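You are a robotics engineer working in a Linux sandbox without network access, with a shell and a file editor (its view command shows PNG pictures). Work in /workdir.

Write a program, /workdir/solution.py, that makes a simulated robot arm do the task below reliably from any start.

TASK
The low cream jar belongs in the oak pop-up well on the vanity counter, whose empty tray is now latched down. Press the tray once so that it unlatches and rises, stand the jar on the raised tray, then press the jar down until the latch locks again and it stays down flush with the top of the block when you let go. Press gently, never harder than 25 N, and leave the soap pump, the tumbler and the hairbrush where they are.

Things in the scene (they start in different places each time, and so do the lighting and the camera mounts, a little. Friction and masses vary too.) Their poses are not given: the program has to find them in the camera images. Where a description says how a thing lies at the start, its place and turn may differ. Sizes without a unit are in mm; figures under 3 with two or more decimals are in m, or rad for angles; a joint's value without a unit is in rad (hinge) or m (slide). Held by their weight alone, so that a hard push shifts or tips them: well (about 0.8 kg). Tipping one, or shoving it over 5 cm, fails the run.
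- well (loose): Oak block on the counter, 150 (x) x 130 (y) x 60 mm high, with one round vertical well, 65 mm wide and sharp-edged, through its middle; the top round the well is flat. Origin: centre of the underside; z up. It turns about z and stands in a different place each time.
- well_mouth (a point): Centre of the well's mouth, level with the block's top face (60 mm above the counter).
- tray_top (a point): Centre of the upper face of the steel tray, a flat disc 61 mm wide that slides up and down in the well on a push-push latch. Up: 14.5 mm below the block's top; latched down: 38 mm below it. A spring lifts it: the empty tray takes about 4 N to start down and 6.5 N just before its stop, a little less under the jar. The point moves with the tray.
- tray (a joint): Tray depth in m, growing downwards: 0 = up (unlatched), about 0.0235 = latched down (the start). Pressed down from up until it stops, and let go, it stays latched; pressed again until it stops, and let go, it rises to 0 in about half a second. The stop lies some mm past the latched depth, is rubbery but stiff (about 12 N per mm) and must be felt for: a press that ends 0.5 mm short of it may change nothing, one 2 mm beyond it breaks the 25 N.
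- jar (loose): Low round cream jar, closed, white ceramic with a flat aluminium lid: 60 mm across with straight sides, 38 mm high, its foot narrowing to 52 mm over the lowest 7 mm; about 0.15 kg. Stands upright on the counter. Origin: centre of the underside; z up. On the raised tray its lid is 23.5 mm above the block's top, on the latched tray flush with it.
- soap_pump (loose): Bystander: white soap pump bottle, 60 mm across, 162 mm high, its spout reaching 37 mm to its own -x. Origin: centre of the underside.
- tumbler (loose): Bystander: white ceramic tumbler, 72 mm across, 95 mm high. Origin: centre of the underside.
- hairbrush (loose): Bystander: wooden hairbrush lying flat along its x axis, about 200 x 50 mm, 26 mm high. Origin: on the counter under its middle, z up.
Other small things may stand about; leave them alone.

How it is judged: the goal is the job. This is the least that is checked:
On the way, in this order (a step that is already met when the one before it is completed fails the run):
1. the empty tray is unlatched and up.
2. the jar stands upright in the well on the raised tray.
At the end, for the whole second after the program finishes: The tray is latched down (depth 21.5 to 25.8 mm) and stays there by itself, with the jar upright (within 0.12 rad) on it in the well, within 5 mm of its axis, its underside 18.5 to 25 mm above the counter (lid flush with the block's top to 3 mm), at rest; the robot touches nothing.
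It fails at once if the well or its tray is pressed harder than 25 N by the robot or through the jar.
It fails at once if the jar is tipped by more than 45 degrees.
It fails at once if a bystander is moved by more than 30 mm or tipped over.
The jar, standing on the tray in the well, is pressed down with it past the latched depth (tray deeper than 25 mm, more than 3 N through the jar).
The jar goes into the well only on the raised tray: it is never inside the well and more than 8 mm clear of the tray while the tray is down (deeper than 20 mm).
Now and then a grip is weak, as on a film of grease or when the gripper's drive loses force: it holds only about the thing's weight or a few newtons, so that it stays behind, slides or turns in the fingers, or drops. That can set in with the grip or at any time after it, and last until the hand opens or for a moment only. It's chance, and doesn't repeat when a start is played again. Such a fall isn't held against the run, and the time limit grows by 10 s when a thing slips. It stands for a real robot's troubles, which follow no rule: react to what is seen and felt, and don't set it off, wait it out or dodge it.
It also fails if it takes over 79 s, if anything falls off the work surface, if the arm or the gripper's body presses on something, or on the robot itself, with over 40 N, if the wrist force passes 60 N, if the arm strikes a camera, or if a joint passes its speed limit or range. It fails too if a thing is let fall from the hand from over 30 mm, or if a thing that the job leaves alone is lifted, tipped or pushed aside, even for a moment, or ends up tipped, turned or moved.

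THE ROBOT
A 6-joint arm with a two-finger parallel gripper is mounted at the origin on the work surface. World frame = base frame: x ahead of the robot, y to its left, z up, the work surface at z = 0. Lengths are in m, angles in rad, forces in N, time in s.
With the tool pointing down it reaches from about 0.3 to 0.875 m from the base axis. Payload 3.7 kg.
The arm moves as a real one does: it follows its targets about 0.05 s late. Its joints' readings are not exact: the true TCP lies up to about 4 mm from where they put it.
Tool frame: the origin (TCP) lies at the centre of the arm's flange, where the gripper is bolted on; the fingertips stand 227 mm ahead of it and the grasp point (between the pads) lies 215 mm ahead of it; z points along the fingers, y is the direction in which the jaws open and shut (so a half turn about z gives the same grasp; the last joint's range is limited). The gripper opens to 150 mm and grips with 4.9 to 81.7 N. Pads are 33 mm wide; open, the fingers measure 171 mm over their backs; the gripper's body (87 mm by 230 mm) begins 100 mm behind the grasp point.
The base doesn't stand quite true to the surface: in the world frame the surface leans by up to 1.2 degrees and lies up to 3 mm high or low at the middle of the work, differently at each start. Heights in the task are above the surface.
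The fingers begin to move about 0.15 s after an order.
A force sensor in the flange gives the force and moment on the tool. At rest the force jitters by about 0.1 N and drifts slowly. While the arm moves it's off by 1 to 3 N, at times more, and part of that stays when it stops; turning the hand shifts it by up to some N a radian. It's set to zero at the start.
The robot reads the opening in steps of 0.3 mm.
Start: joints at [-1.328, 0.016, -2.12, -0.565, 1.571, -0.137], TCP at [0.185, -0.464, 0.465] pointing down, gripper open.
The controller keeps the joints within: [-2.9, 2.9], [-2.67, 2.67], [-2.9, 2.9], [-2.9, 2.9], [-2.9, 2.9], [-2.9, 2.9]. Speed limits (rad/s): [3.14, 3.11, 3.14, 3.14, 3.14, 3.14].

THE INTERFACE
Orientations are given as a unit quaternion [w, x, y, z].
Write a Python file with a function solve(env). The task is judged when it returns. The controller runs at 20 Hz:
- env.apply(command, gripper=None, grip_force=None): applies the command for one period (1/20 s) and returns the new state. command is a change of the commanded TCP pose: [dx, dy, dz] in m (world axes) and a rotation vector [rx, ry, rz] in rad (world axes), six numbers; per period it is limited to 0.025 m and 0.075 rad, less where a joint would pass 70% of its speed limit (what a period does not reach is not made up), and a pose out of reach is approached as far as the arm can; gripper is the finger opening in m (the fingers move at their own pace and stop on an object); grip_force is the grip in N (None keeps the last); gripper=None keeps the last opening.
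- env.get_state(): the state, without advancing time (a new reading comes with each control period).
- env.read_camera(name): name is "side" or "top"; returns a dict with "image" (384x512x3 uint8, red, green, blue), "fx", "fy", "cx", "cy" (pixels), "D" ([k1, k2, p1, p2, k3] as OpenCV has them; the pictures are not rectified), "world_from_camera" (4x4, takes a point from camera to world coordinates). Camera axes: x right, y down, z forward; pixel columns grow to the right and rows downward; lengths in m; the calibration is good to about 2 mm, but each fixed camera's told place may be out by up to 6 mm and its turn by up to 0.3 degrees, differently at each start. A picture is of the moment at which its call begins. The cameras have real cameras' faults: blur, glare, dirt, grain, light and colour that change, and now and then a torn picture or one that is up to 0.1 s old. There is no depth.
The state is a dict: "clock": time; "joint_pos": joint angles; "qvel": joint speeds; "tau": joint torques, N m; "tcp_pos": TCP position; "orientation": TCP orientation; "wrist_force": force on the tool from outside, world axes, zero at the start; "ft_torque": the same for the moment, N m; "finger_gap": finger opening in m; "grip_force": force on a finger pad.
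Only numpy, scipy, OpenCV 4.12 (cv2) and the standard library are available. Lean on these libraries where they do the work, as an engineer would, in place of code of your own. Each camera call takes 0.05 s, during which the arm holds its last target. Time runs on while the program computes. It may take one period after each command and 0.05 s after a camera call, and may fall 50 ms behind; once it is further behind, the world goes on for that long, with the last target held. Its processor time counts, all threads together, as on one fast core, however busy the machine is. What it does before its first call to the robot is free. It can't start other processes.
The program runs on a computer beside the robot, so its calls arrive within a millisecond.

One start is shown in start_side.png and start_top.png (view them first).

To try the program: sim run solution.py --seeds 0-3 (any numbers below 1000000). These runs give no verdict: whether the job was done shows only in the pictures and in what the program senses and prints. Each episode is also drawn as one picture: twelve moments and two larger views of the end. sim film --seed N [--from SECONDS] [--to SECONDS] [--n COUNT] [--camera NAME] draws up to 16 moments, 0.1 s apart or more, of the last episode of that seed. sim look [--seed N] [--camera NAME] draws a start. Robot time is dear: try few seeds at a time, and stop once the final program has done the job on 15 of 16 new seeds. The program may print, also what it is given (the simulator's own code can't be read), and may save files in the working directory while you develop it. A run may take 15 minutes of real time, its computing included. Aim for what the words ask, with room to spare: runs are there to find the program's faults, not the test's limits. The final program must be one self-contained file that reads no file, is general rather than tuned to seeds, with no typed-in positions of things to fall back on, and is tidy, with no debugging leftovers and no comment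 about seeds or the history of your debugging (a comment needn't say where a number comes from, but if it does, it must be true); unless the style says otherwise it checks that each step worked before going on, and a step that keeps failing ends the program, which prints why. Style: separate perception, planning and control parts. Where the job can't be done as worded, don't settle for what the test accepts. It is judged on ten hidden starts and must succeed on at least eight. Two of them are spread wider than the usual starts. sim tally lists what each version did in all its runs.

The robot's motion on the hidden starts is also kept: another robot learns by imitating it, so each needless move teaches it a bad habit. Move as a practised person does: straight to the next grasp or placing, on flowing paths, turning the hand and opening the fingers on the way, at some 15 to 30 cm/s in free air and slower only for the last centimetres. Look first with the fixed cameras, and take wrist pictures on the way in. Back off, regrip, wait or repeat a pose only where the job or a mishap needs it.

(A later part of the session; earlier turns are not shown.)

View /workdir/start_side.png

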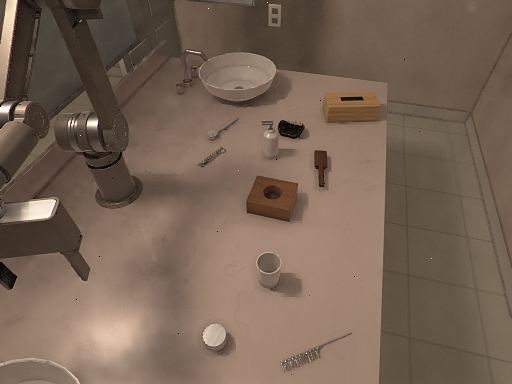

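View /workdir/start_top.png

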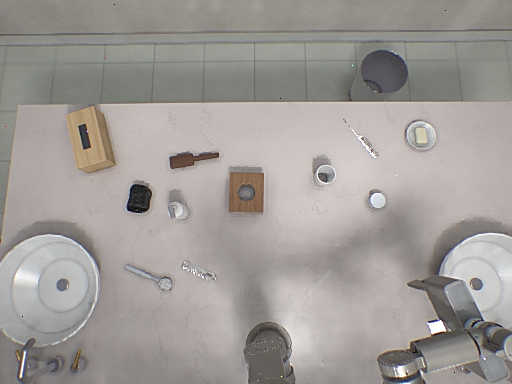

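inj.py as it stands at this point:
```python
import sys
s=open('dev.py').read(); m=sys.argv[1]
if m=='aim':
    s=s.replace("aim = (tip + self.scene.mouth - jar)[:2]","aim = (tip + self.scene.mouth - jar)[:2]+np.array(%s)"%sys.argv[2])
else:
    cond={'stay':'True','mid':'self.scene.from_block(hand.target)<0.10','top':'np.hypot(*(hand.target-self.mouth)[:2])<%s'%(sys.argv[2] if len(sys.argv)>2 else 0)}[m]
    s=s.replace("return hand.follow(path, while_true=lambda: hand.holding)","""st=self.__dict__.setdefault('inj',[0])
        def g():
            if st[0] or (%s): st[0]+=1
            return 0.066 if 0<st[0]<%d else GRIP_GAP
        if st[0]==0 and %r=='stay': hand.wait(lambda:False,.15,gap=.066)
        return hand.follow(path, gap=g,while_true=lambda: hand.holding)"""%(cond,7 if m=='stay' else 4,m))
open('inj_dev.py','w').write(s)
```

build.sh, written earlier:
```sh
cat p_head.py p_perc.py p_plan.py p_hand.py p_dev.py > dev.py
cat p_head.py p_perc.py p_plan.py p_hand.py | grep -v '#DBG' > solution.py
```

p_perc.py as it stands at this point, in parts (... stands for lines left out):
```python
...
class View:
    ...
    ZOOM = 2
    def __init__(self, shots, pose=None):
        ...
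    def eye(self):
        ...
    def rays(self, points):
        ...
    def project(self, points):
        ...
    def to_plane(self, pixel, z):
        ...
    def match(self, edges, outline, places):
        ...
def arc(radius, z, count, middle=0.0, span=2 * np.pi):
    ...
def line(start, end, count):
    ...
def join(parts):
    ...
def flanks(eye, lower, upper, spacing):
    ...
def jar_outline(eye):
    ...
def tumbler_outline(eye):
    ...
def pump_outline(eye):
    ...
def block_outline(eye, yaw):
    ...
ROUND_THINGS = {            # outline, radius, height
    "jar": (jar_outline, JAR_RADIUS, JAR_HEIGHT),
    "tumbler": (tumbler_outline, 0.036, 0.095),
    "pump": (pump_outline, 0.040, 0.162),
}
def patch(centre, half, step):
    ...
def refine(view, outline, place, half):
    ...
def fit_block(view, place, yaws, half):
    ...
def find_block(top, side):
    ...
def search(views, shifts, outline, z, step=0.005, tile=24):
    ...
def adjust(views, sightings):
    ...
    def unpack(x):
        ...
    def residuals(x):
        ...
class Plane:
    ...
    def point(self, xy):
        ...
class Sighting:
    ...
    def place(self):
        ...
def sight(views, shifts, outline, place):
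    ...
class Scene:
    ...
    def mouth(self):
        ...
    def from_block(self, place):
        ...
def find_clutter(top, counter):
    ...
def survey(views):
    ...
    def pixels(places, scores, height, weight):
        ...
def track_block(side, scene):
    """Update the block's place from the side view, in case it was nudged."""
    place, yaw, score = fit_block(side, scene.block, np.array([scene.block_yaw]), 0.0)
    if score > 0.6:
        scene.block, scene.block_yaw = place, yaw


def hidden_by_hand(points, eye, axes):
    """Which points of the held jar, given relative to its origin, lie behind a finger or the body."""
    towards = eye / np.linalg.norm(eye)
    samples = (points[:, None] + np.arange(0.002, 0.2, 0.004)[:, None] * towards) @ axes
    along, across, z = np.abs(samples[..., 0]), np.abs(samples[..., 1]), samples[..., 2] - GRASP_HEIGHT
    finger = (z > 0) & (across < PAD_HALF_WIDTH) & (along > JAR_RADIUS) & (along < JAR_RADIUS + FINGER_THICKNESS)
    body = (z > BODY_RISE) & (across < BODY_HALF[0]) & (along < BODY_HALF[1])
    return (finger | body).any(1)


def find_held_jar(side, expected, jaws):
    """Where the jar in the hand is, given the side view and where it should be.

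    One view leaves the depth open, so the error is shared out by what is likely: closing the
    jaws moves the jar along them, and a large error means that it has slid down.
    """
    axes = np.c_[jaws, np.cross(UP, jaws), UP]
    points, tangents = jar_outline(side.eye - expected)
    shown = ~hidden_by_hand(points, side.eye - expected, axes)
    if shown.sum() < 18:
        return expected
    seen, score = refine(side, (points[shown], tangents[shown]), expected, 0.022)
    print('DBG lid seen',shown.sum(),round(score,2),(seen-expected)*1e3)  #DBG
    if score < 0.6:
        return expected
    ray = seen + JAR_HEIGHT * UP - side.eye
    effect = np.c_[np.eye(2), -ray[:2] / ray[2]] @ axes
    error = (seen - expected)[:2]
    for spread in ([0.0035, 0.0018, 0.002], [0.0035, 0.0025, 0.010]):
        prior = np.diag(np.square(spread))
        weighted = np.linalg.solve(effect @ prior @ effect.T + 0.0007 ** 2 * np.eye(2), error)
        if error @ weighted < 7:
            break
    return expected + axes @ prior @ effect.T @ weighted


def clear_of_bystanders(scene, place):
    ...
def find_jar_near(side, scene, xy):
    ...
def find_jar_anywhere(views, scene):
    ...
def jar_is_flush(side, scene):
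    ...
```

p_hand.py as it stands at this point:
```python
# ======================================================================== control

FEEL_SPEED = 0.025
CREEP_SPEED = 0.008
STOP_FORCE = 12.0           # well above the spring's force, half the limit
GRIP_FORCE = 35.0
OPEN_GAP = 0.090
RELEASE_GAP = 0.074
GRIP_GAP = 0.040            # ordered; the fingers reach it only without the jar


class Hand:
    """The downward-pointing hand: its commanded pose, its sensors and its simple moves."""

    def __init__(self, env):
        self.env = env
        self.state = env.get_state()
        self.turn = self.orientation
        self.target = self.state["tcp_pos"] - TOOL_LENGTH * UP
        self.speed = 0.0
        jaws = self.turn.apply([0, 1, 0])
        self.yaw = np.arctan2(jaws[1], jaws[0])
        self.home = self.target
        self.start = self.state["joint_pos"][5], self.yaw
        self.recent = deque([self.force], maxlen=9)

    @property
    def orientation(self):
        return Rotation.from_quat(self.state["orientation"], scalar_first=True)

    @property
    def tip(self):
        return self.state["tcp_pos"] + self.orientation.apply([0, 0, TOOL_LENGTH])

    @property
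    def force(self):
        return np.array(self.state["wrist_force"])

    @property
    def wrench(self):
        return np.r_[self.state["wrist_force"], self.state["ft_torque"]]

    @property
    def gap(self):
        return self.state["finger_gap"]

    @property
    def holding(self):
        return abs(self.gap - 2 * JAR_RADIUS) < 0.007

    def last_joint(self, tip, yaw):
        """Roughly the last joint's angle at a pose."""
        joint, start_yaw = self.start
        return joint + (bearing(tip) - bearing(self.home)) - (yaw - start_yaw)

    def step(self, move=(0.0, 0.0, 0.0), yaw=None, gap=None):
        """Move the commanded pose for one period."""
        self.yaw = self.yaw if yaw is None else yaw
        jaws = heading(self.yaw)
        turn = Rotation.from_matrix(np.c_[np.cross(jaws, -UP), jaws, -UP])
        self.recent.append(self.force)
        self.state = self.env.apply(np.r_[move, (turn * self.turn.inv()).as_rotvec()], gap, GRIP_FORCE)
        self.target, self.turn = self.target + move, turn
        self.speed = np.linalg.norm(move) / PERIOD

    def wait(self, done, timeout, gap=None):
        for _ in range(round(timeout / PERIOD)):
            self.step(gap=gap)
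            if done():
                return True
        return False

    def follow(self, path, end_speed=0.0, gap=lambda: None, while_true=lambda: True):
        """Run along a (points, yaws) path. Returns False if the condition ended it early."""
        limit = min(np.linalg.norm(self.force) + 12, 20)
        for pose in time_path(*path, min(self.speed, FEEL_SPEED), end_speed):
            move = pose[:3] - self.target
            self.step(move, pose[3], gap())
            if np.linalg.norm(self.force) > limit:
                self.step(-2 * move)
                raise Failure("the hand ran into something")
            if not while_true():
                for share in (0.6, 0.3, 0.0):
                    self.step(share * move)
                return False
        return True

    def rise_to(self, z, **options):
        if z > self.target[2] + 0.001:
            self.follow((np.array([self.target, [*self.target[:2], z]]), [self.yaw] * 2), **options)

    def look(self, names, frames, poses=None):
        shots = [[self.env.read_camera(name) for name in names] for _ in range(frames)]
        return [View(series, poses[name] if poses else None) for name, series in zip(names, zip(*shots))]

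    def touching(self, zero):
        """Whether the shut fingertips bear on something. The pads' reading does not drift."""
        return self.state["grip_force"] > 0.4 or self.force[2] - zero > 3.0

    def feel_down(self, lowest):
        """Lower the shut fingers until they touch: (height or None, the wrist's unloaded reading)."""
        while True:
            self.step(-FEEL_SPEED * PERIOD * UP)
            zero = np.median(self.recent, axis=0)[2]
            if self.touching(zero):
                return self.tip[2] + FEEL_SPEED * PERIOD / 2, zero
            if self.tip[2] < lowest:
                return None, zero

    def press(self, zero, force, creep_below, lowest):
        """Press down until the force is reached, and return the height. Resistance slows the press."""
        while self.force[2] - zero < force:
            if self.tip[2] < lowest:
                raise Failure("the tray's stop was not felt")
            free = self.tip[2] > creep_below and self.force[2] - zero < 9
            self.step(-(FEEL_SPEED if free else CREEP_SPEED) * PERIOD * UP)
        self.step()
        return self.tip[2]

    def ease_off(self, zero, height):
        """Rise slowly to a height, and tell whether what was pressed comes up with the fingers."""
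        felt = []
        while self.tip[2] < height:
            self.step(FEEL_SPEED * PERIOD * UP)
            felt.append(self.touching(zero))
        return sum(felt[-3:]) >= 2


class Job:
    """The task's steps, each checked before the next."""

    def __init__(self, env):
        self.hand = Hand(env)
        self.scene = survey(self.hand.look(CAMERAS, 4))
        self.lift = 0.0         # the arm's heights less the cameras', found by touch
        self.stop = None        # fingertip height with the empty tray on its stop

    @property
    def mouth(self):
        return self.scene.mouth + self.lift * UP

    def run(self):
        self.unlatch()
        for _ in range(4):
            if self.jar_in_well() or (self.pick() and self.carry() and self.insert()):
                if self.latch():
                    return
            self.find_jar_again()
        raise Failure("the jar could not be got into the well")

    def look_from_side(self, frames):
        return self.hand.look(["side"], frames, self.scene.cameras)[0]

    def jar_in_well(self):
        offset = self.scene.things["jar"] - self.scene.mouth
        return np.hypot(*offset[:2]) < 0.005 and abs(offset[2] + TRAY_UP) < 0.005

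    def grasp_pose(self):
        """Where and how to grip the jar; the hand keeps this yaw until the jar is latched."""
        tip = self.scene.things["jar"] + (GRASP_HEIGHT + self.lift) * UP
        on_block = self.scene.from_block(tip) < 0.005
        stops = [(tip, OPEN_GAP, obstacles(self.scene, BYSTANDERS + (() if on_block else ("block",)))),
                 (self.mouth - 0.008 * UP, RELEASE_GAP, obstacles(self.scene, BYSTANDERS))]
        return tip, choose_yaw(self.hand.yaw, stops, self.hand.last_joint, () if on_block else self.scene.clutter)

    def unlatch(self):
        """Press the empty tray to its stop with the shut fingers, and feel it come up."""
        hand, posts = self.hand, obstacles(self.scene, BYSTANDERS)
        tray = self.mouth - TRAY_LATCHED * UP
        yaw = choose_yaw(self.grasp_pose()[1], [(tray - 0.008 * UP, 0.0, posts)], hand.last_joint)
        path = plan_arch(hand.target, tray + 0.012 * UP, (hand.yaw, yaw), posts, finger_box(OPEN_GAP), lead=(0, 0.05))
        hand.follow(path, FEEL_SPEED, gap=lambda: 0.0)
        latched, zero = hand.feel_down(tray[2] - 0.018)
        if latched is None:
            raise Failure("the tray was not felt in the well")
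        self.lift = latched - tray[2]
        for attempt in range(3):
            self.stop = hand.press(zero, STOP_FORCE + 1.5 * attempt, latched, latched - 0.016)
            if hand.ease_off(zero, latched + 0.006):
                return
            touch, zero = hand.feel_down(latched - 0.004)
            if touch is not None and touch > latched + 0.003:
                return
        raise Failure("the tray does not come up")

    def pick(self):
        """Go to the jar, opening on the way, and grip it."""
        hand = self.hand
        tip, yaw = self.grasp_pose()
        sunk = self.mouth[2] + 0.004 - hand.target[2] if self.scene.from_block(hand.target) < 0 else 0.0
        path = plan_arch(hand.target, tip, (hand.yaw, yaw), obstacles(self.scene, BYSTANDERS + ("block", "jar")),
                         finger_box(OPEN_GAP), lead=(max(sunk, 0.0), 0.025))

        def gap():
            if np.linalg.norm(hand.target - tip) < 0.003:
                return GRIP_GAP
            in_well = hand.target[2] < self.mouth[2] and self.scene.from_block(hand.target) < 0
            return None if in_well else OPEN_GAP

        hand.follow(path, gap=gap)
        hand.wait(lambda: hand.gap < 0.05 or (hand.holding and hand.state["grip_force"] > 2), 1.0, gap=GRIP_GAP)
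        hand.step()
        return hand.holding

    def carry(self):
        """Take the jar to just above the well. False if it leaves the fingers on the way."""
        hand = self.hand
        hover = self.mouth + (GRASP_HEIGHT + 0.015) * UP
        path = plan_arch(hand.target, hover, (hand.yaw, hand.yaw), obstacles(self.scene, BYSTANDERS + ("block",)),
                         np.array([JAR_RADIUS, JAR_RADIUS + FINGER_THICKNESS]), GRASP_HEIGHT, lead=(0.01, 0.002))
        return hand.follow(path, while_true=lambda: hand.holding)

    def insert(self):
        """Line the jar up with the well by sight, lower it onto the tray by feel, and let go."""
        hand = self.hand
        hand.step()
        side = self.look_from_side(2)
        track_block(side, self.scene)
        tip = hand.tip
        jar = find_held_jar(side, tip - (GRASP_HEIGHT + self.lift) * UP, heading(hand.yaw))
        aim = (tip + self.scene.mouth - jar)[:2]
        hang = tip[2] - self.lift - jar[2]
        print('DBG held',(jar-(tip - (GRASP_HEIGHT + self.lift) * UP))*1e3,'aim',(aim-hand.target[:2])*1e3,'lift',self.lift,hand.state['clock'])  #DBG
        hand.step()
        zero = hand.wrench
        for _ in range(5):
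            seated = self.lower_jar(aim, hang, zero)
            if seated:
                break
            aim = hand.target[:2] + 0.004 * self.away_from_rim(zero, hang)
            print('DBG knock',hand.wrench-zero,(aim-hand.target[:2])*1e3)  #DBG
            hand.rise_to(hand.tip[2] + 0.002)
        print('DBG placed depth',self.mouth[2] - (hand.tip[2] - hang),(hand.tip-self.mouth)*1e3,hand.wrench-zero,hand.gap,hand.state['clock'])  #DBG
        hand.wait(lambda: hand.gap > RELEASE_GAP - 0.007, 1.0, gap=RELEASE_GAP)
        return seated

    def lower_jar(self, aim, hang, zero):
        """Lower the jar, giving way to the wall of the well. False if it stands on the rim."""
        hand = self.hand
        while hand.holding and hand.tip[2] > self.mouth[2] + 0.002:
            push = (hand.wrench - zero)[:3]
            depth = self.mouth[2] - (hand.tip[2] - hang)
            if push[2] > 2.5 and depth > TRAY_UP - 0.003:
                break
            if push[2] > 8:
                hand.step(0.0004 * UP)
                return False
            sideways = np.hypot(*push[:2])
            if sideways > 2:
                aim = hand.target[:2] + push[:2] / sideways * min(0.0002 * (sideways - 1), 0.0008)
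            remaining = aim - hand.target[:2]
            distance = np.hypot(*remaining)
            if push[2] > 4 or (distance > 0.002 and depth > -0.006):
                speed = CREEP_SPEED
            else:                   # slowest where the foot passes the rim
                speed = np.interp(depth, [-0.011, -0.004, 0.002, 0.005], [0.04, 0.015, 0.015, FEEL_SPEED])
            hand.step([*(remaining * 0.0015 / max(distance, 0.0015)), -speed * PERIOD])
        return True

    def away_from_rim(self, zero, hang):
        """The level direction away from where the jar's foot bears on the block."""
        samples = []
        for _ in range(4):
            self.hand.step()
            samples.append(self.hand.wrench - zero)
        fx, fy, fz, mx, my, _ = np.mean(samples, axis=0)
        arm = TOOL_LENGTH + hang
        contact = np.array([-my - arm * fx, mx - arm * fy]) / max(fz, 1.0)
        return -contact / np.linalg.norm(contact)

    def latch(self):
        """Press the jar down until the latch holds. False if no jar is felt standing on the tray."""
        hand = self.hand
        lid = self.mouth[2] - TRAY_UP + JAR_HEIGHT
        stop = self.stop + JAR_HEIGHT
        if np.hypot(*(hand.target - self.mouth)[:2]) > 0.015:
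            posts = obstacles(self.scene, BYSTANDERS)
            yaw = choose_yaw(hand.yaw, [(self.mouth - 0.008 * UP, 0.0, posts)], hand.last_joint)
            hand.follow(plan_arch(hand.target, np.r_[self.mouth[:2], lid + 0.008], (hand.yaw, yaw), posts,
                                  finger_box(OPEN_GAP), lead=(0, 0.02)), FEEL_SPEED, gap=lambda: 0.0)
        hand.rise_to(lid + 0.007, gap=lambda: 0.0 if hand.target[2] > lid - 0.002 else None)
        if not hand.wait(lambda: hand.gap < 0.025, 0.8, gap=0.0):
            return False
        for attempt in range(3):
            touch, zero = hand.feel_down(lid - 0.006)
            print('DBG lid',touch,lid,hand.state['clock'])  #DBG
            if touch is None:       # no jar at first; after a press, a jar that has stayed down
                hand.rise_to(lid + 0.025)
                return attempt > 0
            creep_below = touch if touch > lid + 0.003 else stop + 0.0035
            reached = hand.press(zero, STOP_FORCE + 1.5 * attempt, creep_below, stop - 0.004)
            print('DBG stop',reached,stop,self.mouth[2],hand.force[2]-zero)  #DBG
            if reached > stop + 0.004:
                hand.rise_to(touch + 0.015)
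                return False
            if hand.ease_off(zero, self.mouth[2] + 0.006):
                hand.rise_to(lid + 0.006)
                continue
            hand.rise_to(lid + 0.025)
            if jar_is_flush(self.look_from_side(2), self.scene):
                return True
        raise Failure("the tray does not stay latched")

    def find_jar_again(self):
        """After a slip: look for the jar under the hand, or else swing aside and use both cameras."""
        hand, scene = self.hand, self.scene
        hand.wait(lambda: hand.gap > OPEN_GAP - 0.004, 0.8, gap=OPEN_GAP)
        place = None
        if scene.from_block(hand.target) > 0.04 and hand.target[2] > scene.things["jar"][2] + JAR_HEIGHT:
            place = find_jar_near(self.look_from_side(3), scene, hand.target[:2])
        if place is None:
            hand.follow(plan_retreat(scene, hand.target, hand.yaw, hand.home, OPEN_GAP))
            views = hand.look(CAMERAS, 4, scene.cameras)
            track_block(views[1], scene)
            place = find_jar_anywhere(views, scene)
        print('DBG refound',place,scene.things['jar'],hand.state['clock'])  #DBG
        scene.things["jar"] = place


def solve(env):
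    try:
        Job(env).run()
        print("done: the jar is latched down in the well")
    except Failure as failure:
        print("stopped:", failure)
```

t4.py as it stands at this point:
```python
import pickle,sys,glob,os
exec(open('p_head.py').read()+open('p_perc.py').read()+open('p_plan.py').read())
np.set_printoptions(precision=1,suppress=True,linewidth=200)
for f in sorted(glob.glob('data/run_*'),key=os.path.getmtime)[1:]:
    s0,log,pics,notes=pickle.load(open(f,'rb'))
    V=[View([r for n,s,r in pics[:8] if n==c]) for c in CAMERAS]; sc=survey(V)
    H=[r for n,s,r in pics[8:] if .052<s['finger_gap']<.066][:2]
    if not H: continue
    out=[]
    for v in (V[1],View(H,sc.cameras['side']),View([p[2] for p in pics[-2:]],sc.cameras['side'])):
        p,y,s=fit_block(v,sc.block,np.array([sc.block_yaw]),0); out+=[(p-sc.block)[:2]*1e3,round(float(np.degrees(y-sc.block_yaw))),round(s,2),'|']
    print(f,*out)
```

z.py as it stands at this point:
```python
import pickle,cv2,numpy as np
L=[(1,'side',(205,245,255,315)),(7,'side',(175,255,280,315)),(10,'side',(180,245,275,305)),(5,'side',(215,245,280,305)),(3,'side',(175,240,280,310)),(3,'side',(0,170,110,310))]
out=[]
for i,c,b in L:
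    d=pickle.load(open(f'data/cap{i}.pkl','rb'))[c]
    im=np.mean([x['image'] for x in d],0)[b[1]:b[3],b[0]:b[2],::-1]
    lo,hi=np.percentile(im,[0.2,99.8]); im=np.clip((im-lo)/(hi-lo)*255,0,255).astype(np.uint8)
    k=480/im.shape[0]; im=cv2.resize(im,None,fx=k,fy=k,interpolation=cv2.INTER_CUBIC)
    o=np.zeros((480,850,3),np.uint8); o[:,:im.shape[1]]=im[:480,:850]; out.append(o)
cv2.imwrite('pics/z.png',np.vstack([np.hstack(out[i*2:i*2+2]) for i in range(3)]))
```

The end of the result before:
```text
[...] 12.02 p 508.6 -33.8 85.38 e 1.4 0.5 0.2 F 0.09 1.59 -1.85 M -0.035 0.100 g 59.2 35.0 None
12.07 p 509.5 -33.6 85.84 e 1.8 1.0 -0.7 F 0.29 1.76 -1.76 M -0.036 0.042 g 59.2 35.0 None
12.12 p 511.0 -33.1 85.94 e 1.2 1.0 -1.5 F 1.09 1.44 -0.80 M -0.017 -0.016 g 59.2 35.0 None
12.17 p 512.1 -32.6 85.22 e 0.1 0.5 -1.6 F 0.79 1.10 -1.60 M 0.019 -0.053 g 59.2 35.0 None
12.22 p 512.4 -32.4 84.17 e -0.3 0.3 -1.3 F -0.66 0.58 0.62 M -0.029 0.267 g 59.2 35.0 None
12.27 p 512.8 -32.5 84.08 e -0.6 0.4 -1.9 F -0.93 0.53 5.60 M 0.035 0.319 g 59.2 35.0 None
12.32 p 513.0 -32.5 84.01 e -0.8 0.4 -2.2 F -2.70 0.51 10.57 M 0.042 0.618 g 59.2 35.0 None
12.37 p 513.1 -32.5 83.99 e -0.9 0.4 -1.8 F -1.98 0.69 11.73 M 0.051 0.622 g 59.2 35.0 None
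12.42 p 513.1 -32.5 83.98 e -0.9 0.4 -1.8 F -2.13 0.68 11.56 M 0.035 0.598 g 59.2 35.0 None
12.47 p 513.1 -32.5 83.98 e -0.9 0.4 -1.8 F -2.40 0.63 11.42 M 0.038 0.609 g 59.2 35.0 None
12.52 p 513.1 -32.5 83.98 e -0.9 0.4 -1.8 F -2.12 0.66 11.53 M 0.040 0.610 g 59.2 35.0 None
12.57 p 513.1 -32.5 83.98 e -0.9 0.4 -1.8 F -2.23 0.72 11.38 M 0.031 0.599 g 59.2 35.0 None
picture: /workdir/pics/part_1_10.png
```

```bash
cd /workdir; python3 - <<'E'
def sub(s,a,b):
    assert a in s,a
    return s.replace(a,b)
s=open('p_perc.py').read()
i=s.index("def find_held_jar("); j=s.index("    ray = seen + JAR_HEIGHT")
s=s[:i]+'''def hand_axes(yaw):
    return Rotation.from_rotvec(yaw * UP).as_matrix()


def see_held_jar(side, near, yaw):
    """The place of the jar between the fingers, taking its height as given, or None if unseen."""
    points, tangents = jar_outline(side.eye - near)
    shown = ~hidden_by_hand(points, side.eye - near, yaw)
    if shown.sum() < 18:
        return None
    seen, score = refine(side, (points[shown], tangents[shown]), near, 0.022)
    print('DBG lid seen',shown.sum(),round(score,2),(seen-near)*1e3)  #DBG
    return seen if score > 0.6 else None


def find_held_jar(side, expected, yaw):
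    """Where the jar in the hand is, given the side view and where it should be.

    One view leaves the depth open, so the error is shared out by what is likely: closing the
    jaws moves the jar along them, and a large error means that it has slid down.
    """
    seen = see_held_jar(side, expected, yaw)
    if seen is None:
        return expected
    axes = hand_axes(yaw)
'''+s[j:]
s=sub(s,"def hidden_by_hand(points, eye, axes):","def hidden_by_hand(points, eye, yaw):")
s=sub(s,"* towards) @ axes","* towards) @ hand_axes(yaw)")
ha='''def hand_axes(yaw):
    return Rotation.from_rotvec(yaw * UP).as_matrix()


'''
s=s.replace(ha,"").replace("def hidden_by_hand(",'''def hand_axes(yaw):
    """Columns: along the jaws' travel, across it, up."""
    return Rotation.from_rotvec(yaw * UP).as_matrix()


def hidden_by_hand(''')
open('p_perc.py','w').write(s)

s=open('p_hand.py').read()
s=sub(s,"self.lift) * UP, heading(hand.yaw))","self.lift) * UP, hand.yaw)")
i=s.index("        hand.step()\n        zero = hand.wrench"); j=s.index("        print('DBG placed")
s=s[:i]+'''        hand.step()
        zero = hand.force
        seated = self.lower_jar(aim, hang, zero)
        for sidestep in (0.006, -0.012, 0.006):
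            if seated:
                break
            # The jar stands on the block's top, so its height is known and one view places it.
            jar = see_held_jar(self.look_from_side(2), np.r_[hand.tip[:2], self.scene.mouth[2]], hand.yaw)
            shift = sidestep * heading(hand.yaw) if jar is None else self.scene.mouth - jar
            aim = (hand.tip + shift)[:2]
            print('DBG knock',hand.force-zero,shift*1e3)  #DBG
            hand.rise_to(hand.tip[2] + 0.004)
            seated = self.lower_jar(aim, hang, zero)
'''+s[j:]
s=s.replace("hand.wrench-zero","hand.force-zero")
s=sub(s,"push = (hand.wrench - zero)[:3]","push = hand.force - zero")
i=s.index("    def away_from_rim"); j=s.index("    def latch(")
s=s[:i]+s[j:]
s=sub(s,'''    @property
    def wrench(self):
        return np.r_[self.state["wrist_force"], self.state["ft_torque"]]

''','')
open('p_hand.py','w').write(s)
E
sh build.sh;  python3 inj.py aim "[0.010,0.004]"; sim run inj_dev.py --seeds 10; sim run dev.py --seeds 30-37 | grep -v -e 'DBG stop' -e 'DBG lid 0' -e drawn -e printed; sim tally
```

```text
seed 10: ran (18.02 s, 0.78 s of it while the program computed)
  peaks (forces smoothed over 0.04 s; joint_speed as a share of its limit): {'wrist_N': 14.78, 'joint_speed': 0.37}
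  printed:
    DBG lid seen 20 1.21 [-4.8  0.6  0. ]
    DBG held [-4.5343  0.5353  0.1578] aim [12.7343  3.7647] lift 0.003010082165090862 9.8667
    DBG lid seen 20 1.31 [-3.6  0.   0. ]
    DBG knock [-1.2136 -0.396  11.4993] [-12.3391  -3.0996   0.    ]
    DBG placed depth 0.015449975864673879 [6.6953 0.3826 5.3922] [-0.1798 -0.2701  3.8843] 0.05917 12.4667
    DBG lid 0.08699593858352343 0.08697263509600509 13.8667
    DBG stop 0.05732764770038559 0.05723749500144875 0.06347263509600509 14.807206845722245
    DBG flush 1.4090721607208252 0.12602947652339935
    done: the jar is latched down in the well
    data/run_020b1.pkl end 16.725
seed 10 drawn, picture: /workdir/pics/film_34_10.png
1 run
seed 30: ran (17.24 s, 0.69 s of it while the program computed)
  peaks (forces smoothed over 0.04 s; joint_speed as a share of its limit): {'wrist_N': 16.17, 'joint_speed': 0.24}
    DBG lid seen 35 0.83 [-4.8 -2.4  0. ]
    DBG held [-4.7008 -2.0723 -0.2604] aim [3.8008 3.5723] lift 0.0019258672109658537 10.2417
    DBG placed depth 0.011919336399153456 [5.1456 0.8203 9.3411] [-0.4112 -1.577   3.6065] 0.05917 11.6667
    DBG flush 0.9878305196762085 0.1481151282787323
    done: the jar is latched down in the well
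    data/run_af69c.pkl end 15.9417
seed 31: ran (16.72 s, 0.72 s of it while the program computed)
  peaks (forces smoothed over 0.04 s; joint_speed as a share of its limit): {'wrist_N': 14.51, 'joint_speed': 0.19}
    DBG lid seen 30 1.12 [-4.2 -1.5  0. ]
    DBG held [-4.0395 -1.406  -0.0682] aim [2.8395 1.106 ] lift 0.003558906453213717 9.5917
    DBG placed depth 0.014145670009656594 [4.3996 0.8043 6.9225] [-1.2396 -0.2592  4.5077] 0.05917 11.15
    DBG flush 1.275179386138916 0.1892358958721161
    done: the jar is latched down in the well
    data/run_6efcb.pkl end 15.425
seed 32: ran (17.33 s, 0.53 s of it while the program computed)
  peaks (forces smoothed over 0.04 s; joint_speed as a share of its limit): {'wrist_N': 15.08, 'joint_speed': 0.22}
    DBG lid seen 33 1.31 [-0.6 -0.6  0. ]
    DBG held [-0.629  -0.4095 -0.183 ] aim [-1.471   0.4095] lift 0.004221276857292518 10.3833
    DBG placed depth 0.014781885532705458 [0.6975 0.2117 6.4011] [-1.5779 -0.6997  3.4654] 0.05917 11.8333
    DBG flush 1.3692454099655151 0.16293078660964966
    done: the jar is latched down in the well
    data/run_b8299.pkl end 16.0333
seed 33: ran (19.09 s, 0.59 s of it while the program computed)
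  peaks (forces smoothed over 0.04 s; joint_speed as a share of its limit): {'wrist_N': 15.15, 'joint_speed': 0.21}
    DBG lid seen 18 0.98 [ 0.9 -6.3  0. ]
    DBG held [ 0.3569 -3.7902 -2.1375] aim [-1.5569  2.8902] lift 0.001941716369264726 12.0833
    DBG placed depth 0.015866786739621545 [0.2053 3.4532 7.2707] [-0.5719 -0.0111  3.4346] 0.058865 13.5333
    DBG flush 1.2109994888305664 0.15842033922672272
    done: the jar is latched down in the well
    data/run_983aa.pkl end 17.7917
seed 34: ran (17.75 s, 0.65 s of it while the program computed)
  peaks (forces smoothed over 0.04 s; joint_speed as a share of its limit): {'wrist_N': 15.42, 'joint_speed': 0.24}
    DBG lid seen 25 0.73 [ 0.3 -7.5  0. ]
    DBG held [-0.6843 -4.3443 -2.8262] aim [-0.8157  5.5443] lift -0.0008797498731621944 10.7333
    DBG placed depth 0.01593221358998232 [0.6793 4.5814 7.894 ] [-1.3855 -0.9968  3.7876] 0.058865 12.2583
    DBG flush 1.1981124877929688 0.09111885726451874
    done: the jar is latched down in the well
    data/run_96cae.pkl end 16.45
seed 35: ran (17.89 s, 0.59 s of it while the program computed)
  peaks (forces smoothed over 0.04 s; joint_speed as a share of its limit): {'wrist_N': 16.13, 'joint_speed': 0.32}
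    DBG lid seen 36 0.83 [-3.9  0.9  0. ]
    DBG held [-3.2412 -0.3948  1.1692] aim [1.4412 0.0948] lift 0.0033430432648778735 10.6333
    DBG placed depth 0.017047759378648233 [3.5087 0.1076 2.7831] [-0.2163  1.9514  4.3532] 0.059475 12.3333
    DBG flush 1.266884446144104 0.02881249226629734
    done: the jar is latched down in the well
    data/run_a4835.pkl end 16.5917
seed 36: ran (17.43 s, 0.58 s of it while the program computed)
  peaks (forces smoothed over 0.04 s; joint_speed as a share of its limit): {'wrist_N': 14.97, 'joint_speed': 0.28}
    DBG lid seen 23 0.89 [-0.6 -4.5  0. ]
    DBG held [-1.0396 -3.1908 -1.2044] aim [-2.2604  2.8908] lift 0.003313166540647186 10.3833
    DBG placed depth 0.01632831788177927 [1.5939 2.7733 5.8761] [-0.4692  0.3632  4.0123] 0.05917 11.975
    DBG flush 1.1830308437347412 0.20168766379356384
    done: the jar is latched down in the well
    data/run_4f8ea.pkl end 16.1333
seed 37: ran (18.34 s, 0.54 s of it while the program computed)
  peaks (forces smoothed over 0.04 s; joint_speed as a share of its limit): {'wrist_N': 15.72, 'joint_speed': 0.3}
    DBG lid seen 36 1.28 [-2.1 -3.6  0. ]
    DBG held [-2.519  -2.1838 -1.3317] aim [1.319  1.8838] lift 0.0016696392206641403 11.3917
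    DBG placed depth 0.01548630425253706 [2.7146 1.9855 6.8454] [-1.4075  1.5139  3.0535] 0.05917 12.8417
    DBG flush 1.3826946020126343 0.07450221478939056
    done: the jar is latched down in the well
    data/run_940b7.pkl end 17.0417
8 run
versions 1-2: 13 runs
version 3, dev.py: 4 runs, on seeds 1-4; peak wrist force 18 N, highest fall 0 mm, largest shift of a thing to be left alone 0 mm
version 4, inj_dev.py: 1 runs, on seeds 5; peak wrist force 15 N, highest fall 0 mm, largest shift of a thing to be left alone 0 mm
version 5, inj_dev.py: 1 runs, on seeds 6; peak wrist force 14 N, highest fall 0 mm, largest shift of a thing to be left alone 0 mm
version 6, inj_dev.py: 1 runs, on seeds 7; peak wrist force 14 N, highest fall 0 mm, largest shift of a thing to be left alone 0 mm
version 7, inj_dev.py: 1 runs, on seeds 9; peak wrist force 14 N, highest fall 55 mm, largest shift of a thing to be left alone 0 mm
version 8, inj_dev.py: 1 runs, on seeds 8; peak wrist force 14 N, highest fall 18 mm, largest shift of a thing to be left alone 0 mm
version 9, inj_dev.py: 1 runs, on seeds 10; peak wrist force 19 N, highest fall 0 mm, largest shift of a thing to be left alone 0 mm
version 10, inj_dev.py: 1 runs, on seeds 11; peak wrist force 14 N, highest fall 14 mm, largest shift of a thing to be left alone 0 mm
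version 11, inj_dev.py: 1 runs, on seeds 10; peak wrist force 15 N, highest fall 2 mm, largest shift of a thing to be left alone 0 mm
version 12, dev.py: 8 runs, on seeds 20-27; peak wrist force 16 N, highest fall 0 mm, largest shift of a thing to be left alone 0 mm
version 13, inj_dev.py: 1 runs, on seeds 10; peak wrist force 15 N, highest fall 0 mm, largest shift of a thing to be left alone 0 mm
version 14, dev.py: 8 runs, on seeds 30-37; peak wrist force 16 N, highest fall 0 mm, largest shift of a thing to be left alone 0 mm
The program as it stands hasn't run.
```

```bash
cd /workdir; cat > t5.py <<'E'
import pickle,sys,glob,os,time
exec(open('p_head.py').read()+open('p_perc.py').read()+open('p_plan.py').read())
np.set_printoptions(precision=2,suppress=True,linewidth=220)
T=[]
for f in sorted(glob.glob('data/run_*'),key=os.path.getmtime)[-17:]:
    s0,log,pics,notes=pickle.load(open(f,'rb'))
    V=[View([r for n,s,r in pics[:8] if n==c]) for c in CAMERAS]; sc=survey(V); fits,opt,found,sg=DBG
    o=[max([x.quality for x in op if all(np.linalg.norm(x.place-g.place)>.058 for g in found.values())],default=0) for op in opt]
    P=np.array([s['tcp_pos']-[0,0,.227] for c,g,s in log]); G=np.array([s['finger_gap'] for c,g,s in log]); F=np.array([s['grip_force'] for c,g,s in log])
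    R=Rotation.from_quat([s['orientation'] for c,g,s in log],scalar_first=True).apply([0,1,0]); Y=np.arctan2(R[:,1],R[:,0])
    by=obstacles(sc,BYSTANDERS); cl=min(clearance(by,p,np.array([y]),g)[0] for p,y,g in zip(P,Y,G))
    held=(abs(G-.059)<.0012)&(F>0); held=ndimage.binary_erosion(held,iterations=2)
    print(f[9:14],'q',np.array([g.quality for g in found.values()]),'other',np.array(o),'blk',np.array([x[2] for x in fits]),'clear %.3f'%cl,'carry z %.3f'%P[held,2].max(),'minF %.0f'%F[held].min(),'yaw %.0f'%(np.degrees(Y[held][0])%180),'jar',sc.things['jar'][:2],'q6 %.1f'%max(abs(s['joint_pos'][5]) for c,g,s in log))
    im=np.exp(V[0].log)[...,::-1]; im=cv2.normalize(im,None,0,255,cv2.NORM_MINMAX).astype(np.uint8).copy()
    for n,p in sc.things.items(): cv2.putText(im,n[0],tuple(V[0].project(p+.04*UP).astype(int)+[18,0]),0,.9,(0,0,255),2)
    cv2.polylines(im,[V[0].project(P*[1,1,0]).astype(np.int32)],False,(0,160,0),1)
    T.append(im[200:560,220:830])
cv2.imwrite('pics/z.png',np.vstack([np.hstack(T[i:i+3]) for i in range(2,17,3)]))
E
python3 t5.py
cat > t6.py <<'E'
import time
exec(open('p_head.py').read()+open('p_perc.py').read()+open('p_plan.py').read())
rng=np.random.default_rng(0); home=np.array([.185,-.464,.238]); y0=-2.76
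lj=lambda t,y:-.137+bearing(t)-bearing(home)-(y-y0)
import collections; C=collections.Counter(); Z=[];CL=[];tt=[]
for it in range(600):
    while 1:
        b=np.array([rng.uniform(.38,.68),rng.uniform(-.12,.2),0]); th={n:np.array([rng.uniform(.33,.73),rng.uniform(-.42,.5),0]) for n in ROUND_THINGS}
        sc=Scene(Plane(0,0,0),b,rng.uniform(-.8,.8),th,np.zeros((0,3)),{})
        d=[np.linalg.norm(p-q) for p,q in itertools.combinations(th.values(),2)]
        if all(sc.from_block(p)>.06 for p in th.values()) and min(d)>.09 and (it%2 or min(d)<.13): break
    try:
        st='yaw'; by=obstacles(sc,BYSTANDERS); tip=th['jar']+.021*UP
        y=choose_yaw(y0,[(tip,.09,obstacles(sc,BYSTANDERS+('block',))),(sc.mouth-.008*UP,.074,by)],lj)
        st='yaw1'; y1=choose_yaw(y,[(sc.mouth-.046*UP,0,by)],lj)
        t=time.process_time()
        st='a';A=time_path(*plan_arch(home,sc.mouth-.026*UP,(y0,y1),by,finger_box(.09),lead=(0,.05)))
        st='b';B=time_path(*plan_arch(sc.mouth-.03*UP,tip,(y1,y),obstacles(sc,BYSTANDERS+('block','jar')),finger_box(.09),lead=(.034,.025)))
        st='c';D=time_path(*plan_arch(tip,sc.mouth+.036*UP,(y,y),obstacles(sc,BYSTANDERS+('block',)),np.array([.03,.0405]),.021,lead=(.01,.002)))
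        tt.append((time.process_time()-t)/3)
        st='r';E=time_path(*plan_retreat(sc,D[len(D)//2,:3],y,home,.09))
        C['ok']+=1; Z.append(D[:,2].max())
        cl=[min(clearance(by,p[:3],p[3:],g)[0] for p in X[::2]) for X,g in((A,0),(B,.09),(D,.06),(E,.09))]; CL.append(cl)
        C['rate']+=any((np.linalg.norm(np.diff(X[:,:3],axis=0),axis=1).max()>.02) or abs(np.diff(X[:,3])).max()>.07 for X in (A,B,D,E))
        C['q6']+=abs(lj(tip,y))>2.7
    except Failure as e: C[st+str(e)]+=1
print(C,np.percentile(Z,[10,50,90,100]),np.percentile(CL,[0,1,5,50],axis=0),max(tt))
E
python3 t6.py
```

View /workdir/pics/z.png

```text
80db2 q [0.96 1.09 0.69] other [0.35 0.32 0.27] blk [1.09 1.25] clear 0.021 carry z 0.134 minF 35 yaw 13 jar [ 0.66 -0.27] q6 1.2
84c57 q [0.87 0.8  0.88] other [0.4  0.35 0.31] blk [1.1  1.22] clear 0.035 carry z 0.132 minF 35 yaw 22 jar [ 0.41 -0.21] q6 1.1
daac6 q [1.25 1.14 0.59] other [0.5  0.27 0.3 ] blk [1.12 1.25] clear 0.072 carry z 0.137 minF 35 yaw 22 jar [ 0.63 -0.18] q6 1.2
67946 q [1.13 1.09 0.86] other [0.54 0.32 0.23] blk [1.22 1.39] clear 0.046 carry z 0.118 minF 35 yaw 22 jar [ 0.42 -0.23] q6 1.1
a12dd q [1.27 1.09 0.71] other [0.56 0.37 0.3 ] blk [1.28 1.27] clear 0.025 carry z 0.119 minF 35 yaw 22 jar [0.54 0.25] q6 1.5
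d6a8f q [0.98 1.06 0.74] other [0.5  0.39 0.29] blk [1.27 1.19] clear 0.095 carry z 0.133 minF 35 yaw 22 jar [0.5  0.32] q6 1.6
c2078 q [0.96 0.78 0.6 ] other [0.48 0.31 0.32] blk [1.19 1.35] clear 0.040 carry z 0.130 minF 35 yaw 22 jar [ 0.56 -0.21] q6 1.1
241b3 q [0.92 0.95 0.74] other [0.46 0.14 0.31] blk [1.08 1.15] clear 0.048 carry z 0.121 minF 35 yaw 22 jar [ 0.45 -0.42] q6 0.9
020b1 q [1.39 1.11 0.74] other [0.48 0.39 0.23] blk [1.22 1.32] clear 0.027 carry z 0.120 minF 35 yaw 163 jar [ 0.47 -0.32] q6 1.7
6efcb q [0.68 0.68 0.74] other [0.52 0.33 0.35] blk [1.05 1.25] clear 0.029 carry z 0.112 minF 35 yaw 22 jar [ 0.67 -0.21] q6 1.0
b8299 q [1.06 1.2  0.82] other [0.67 0.33 0.3 ] blk [1.15 1.36] clear 0.055 carry z 0.121 minF 35 yaw 22 jar [ 0.38 -0.34] q6 1.0
af69c q [1.07 1.12 0.81] other [0.41 0.34 0.25] blk [1.18 1.21] clear 0.052 carry z 0.119 minF 35 yaw 22 jar [0.46 0.28] q6 1.6
983aa q [1.3  1.16 0.79] other [0.54 0.41 0.33] blk [1.07 1.33] clear 0.017 carry z 0.118 minF 35 yaw 70 jar [ 0.54 -0.31] q6 0.5
96cae q [1.22 1.16 0.65] other [0.51 0.33 0.16] blk [1.18 1.2 ] clear 0.035 carry z 0.116 minF 35 yaw 55 jar [ 0.53 -0.26] q6 0.6
a4835 q [0.91 0.87 0.88] other [0.33 0.3  0.2 ] blk [1.19 1.34] clear 0.128 carry z 0.120 minF 35 yaw 22 jar [0.57 0.42] q6 1.7
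4f8ea q [1.1  1.14 0.65] other [0.52 0.37 0.33] blk [1.28 1.2 ] clear 0.049 carry z 0.122 minF 35 yaw 64 jar [ 0.59 -0.24] q6 0.5
940b7 q [0.99 1.03 0.92] other [0.49 0.36 0.39] blk [1.3  1.39] clear 0.090 carry z 0.107 minF 35 yaw 22 jar [ 0.39 -0.44] q6 1.1
Counter({'ok': 600, 'rate': 0, 'q6': np.int64(0)}) [0.1155854  0.11877859 0.21040054 0.23763816] [[0.01968162 0.00695161 0.00695161 0.01958272]
 [0.02194632 0.00876729 0.00876729 0.02104956]
 [0.02862154 0.01529839 0.01540109 0.02740853]
 [0.07962527 0.03689401 0.04190345 0.06580676]] 0.01132057333333325
```

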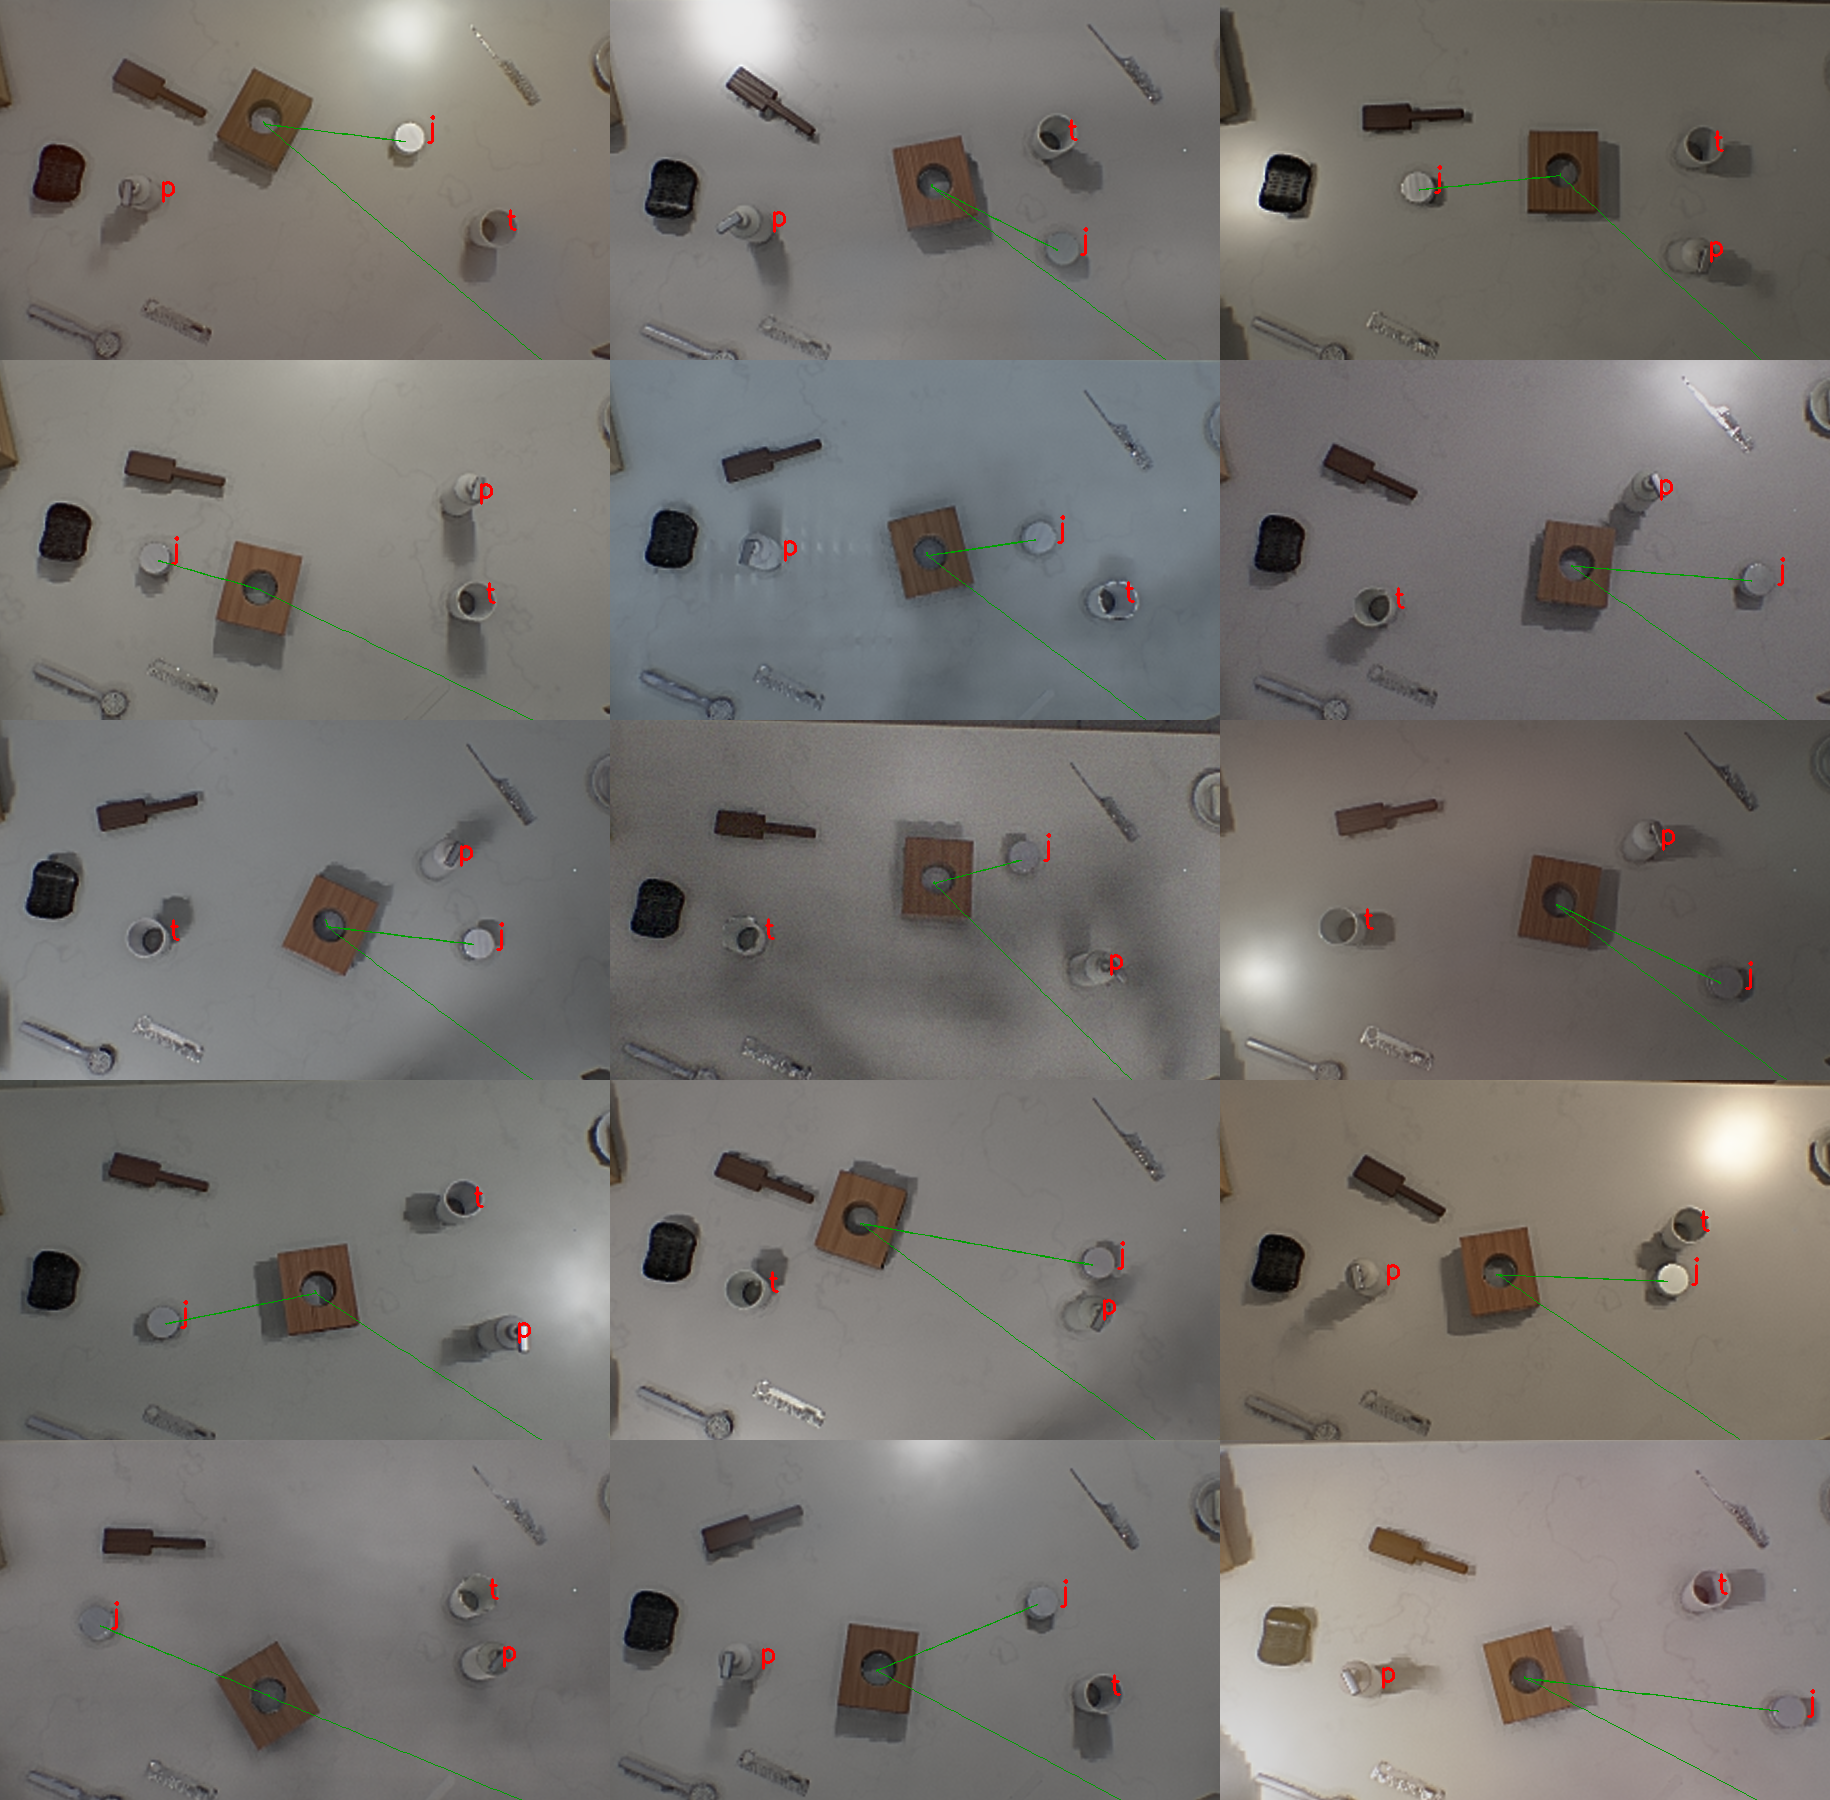

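```bash
cd /workdir; cat > t7.py <<'E'
import pickle,sys,glob,os,time
exec(open('p_head.py').read()+open('p_perc.py').read()+open('p_plan.py').read())
np.set_printoptions(precision=2,suppress=True,linewidth=220)
def extra(V,x):
    v=V[1];p=x.places[1];e=v.eye-p;fa=np.arctan2(e[1],e[0])
    r=[max(v.match(v.fine,arc(rr,z,12,fa,2.2),p[None])[0] for z in zs) for rr,zs in ((.03,(.024,.026,.028,.030)),(.028,(0,.002,.004,.007,.01)))]
    fl=v.match(v.fine,join(flanks(e,(.03,.007),(.03,.036),.003)),p[None])[0]
    return np.array(r+[fl,np.linalg.norm(x.places[0]-x.places[1])*100])
for f in sorted(glob.glob('data/run_*'),key=os.path.getmtime):
    s0,log,pics,notes=pickle.load(open(f,'rb'))
    V=[View([r for n,s,r in pics[:8] if n==c]) for c in CAMERAS]; P=[v.pose.copy() for v in V]; sc=survey(V); fits,opt,found,sg=DBG
    for v,p in zip(V,P): v.pose=p
    o=max([x for x in opt[0] if all(np.linalg.norm(x.place-g.place)>.058 for g in found.values())],key=lambda x:x.quality,default=None)
    j=found['jar']
    print(f[9:14],'%.2f'%j.quality,np.array(j.scores),extra(V,j),'|',*(['%.2f'%o.quality,np.array(o.scores),o.place[:2],extra(V,o)] if o else []))
E
python3 t7.py
```

```text
372f4 1.36 [1.34 1.39] [ 0.42 -0.08  0.74  0.56] | 0.55 [0.81 0.28] [0.24 0.38] [0.24 0.66 0.44 1.42]
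cce1a 0.95 [0.96 0.94] [0.4  1.01 0.14 0.38] | 0.52 [0.67 0.37] [0.23 0.38] [-0.01  0.93  0.33  0.94]
ee983 1.14 [1.13 1.15] [0.2  0.63 0.57 0.2 ] | 0.47 [0.58 0.5 ] [0.77 0.36] [0.01 0.3  0.02 1.88]
c3081 0.92 [0.85 0.99] [0.54 0.88 1.14 1.59] | 0.12 [0.65 0.3 ] [0.21 0.78] [ 0.1  -0.01 -0.32  3.94]
ab4a2 0.94 [0.73 1.15] [0.49 0.6  0.32 0.75] | 0.50 [0.71 0.33] [0.23 0.38] [0.23 0.2  0.29 1.04]
919aa 1.10 [0.9  1.31] [0.3  0.81 0.61 0.53] | 0.60 [0.52 0.67] [0.5  0.23] [0.65 0.69 0.81 0.58]
2f5b3 0.73 [0.56 0.89] [1.   0.59 0.6  0.31] | 0.59 [0.82 0.41] [0.23 0.38] [0.19 0.52 0.4  0.19]
5b92f 0.95 [1.03 0.87] [0.45 0.88 0.91 0.19] | 0.47 [0.54 0.4 ] [0.72 0.33] [-0.14  0.23  0.27  0.58]
7a72c 1.00 [0.68 1.32] [0.27 0.56 0.73 1.31] | 0.39 [0.65 0.22] [0.24 0.38] [0.26 0.77 0.41 2.03]
9323f 1.11 [1.05 1.17] [1.04 0.86 0.77 0.27] | 0.42 [0.83 0.53] [0.23 0.38] [0.62 0.33 0.72 2.65]
53c0a 0.80 [0.71 0.89] [0.48 0.81 0.99 0.56] | 0.49 [0.59 0.43] [0.55 0.47] [0.4  0.57 0.26 1.76]
80db2 0.96 [1.13 0.79] [0.43 0.68 0.8  0.95] | 0.35 [0.73 0.26] [0.23 0.38] [1.06 0.28 0.46 2.42]
84c57 0.87 [0.6  1.14] [0.44 0.9  1.02 0.84] | 0.40 [0.57 0.24] [0.23 0.75] [ 0.81 -0.02 -0.17  0.86]
daac6 1.25 [1.51 0.99] [0.54 0.93 1.25 0.84] | 0.50 [0.33 0.74] [0.5 0.4] [ 0.34 -0.43  0.49  1.97]
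67946 1.13 [1.03 1.22] [0.51 0.56 0.53 0.36] | 0.54 [0.2  0.89] [0.46 0.43] [ 0.03 -0.32  0.73  0.62]
a12dd 1.27 [1.26 1.28] [0.17 0.68 0.79 1.73] | 0.56 [0.61 0.56] [0.67 0.34] [-0.08  0.16  0.65  2.9 ]
d6a8f 0.98 [1.11 0.85] [0.93 0.88 0.51 1.2 ] | 0.50 [0.56 0.45] [0.69 0.36] [-0.05  0.11  0.64  0.86]
c2078 0.96 [1.29 0.63] [0.43 1.04 0.52 1.11] | 0.48 [0.67 0.29] [0.22 0.38] [0.31 0.74 0.29 1.09]
241b3 0.92 [0.8  1.03] [1.04 0.67 1.02 0.71] | 0.46 [0.61 0.33] [0.23 0.38] [0.37 0.67 0.42 0.22]
020b1 1.39 [1.36 1.43] [0.14 0.66 0.64 0.71] | 0.48 [0.53 0.45] [0.7  0.39] [-0.08 -0.01  0.49  0.46]
6efcb 0.68 [0.57 0.79] [0.33 0.86 0.85 1.71] | 0.52 [0.59 0.45] [0.53 0.48] [0.44 0.69 0.94 1.33]
b8299 1.06 [0.76 1.36] [0.86 0.81 0.56 0.49] | 0.67 [0.83 0.63] [0.49 0.3 ] [0.31 1.28 0.89 1.42]
af69c 1.07 [1.1  1.03] [1.32 0.94 0.93 0.83] | 0.41 [0.77 0.37] [0.23 0.37] [0.48 0.65 0.44 1.93]
983aa 1.30 [1.17 1.43] [0.17 0.97 0.79 0.1 ] | 0.54 [0.14 0.94] [0.46 0.41] [ 0.7  -0.12  0.36  0.37]
96cae 1.22 [1.47 0.96] [0.57 1.02 1.15 0.5 ] | 0.51 [0.62 0.42] [0.22 0.38] [0.5  0.6  0.42 0.83]
a4835 0.91 [0.7  1.11] [0.67 0.91 0.26 0.49] | 0.33 [0.74 0.56] [0.23 0.38] [0.92 0.53 0.52 2.72]
4f8ea 1.10 [1.06 1.13] [0.68 0.53 1.16 0.73] | 0.52 [0.73 0.55] [0.52 0.51] [0.33 0.93 0.69 0.61]
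940b7 0.99 [0.84 1.2 ] [0.39 0.65 0.5  1.26] | 0.49 [0.46 0.74] [0.47 0.27] [0.26 1.09 1.35 1.56]
```

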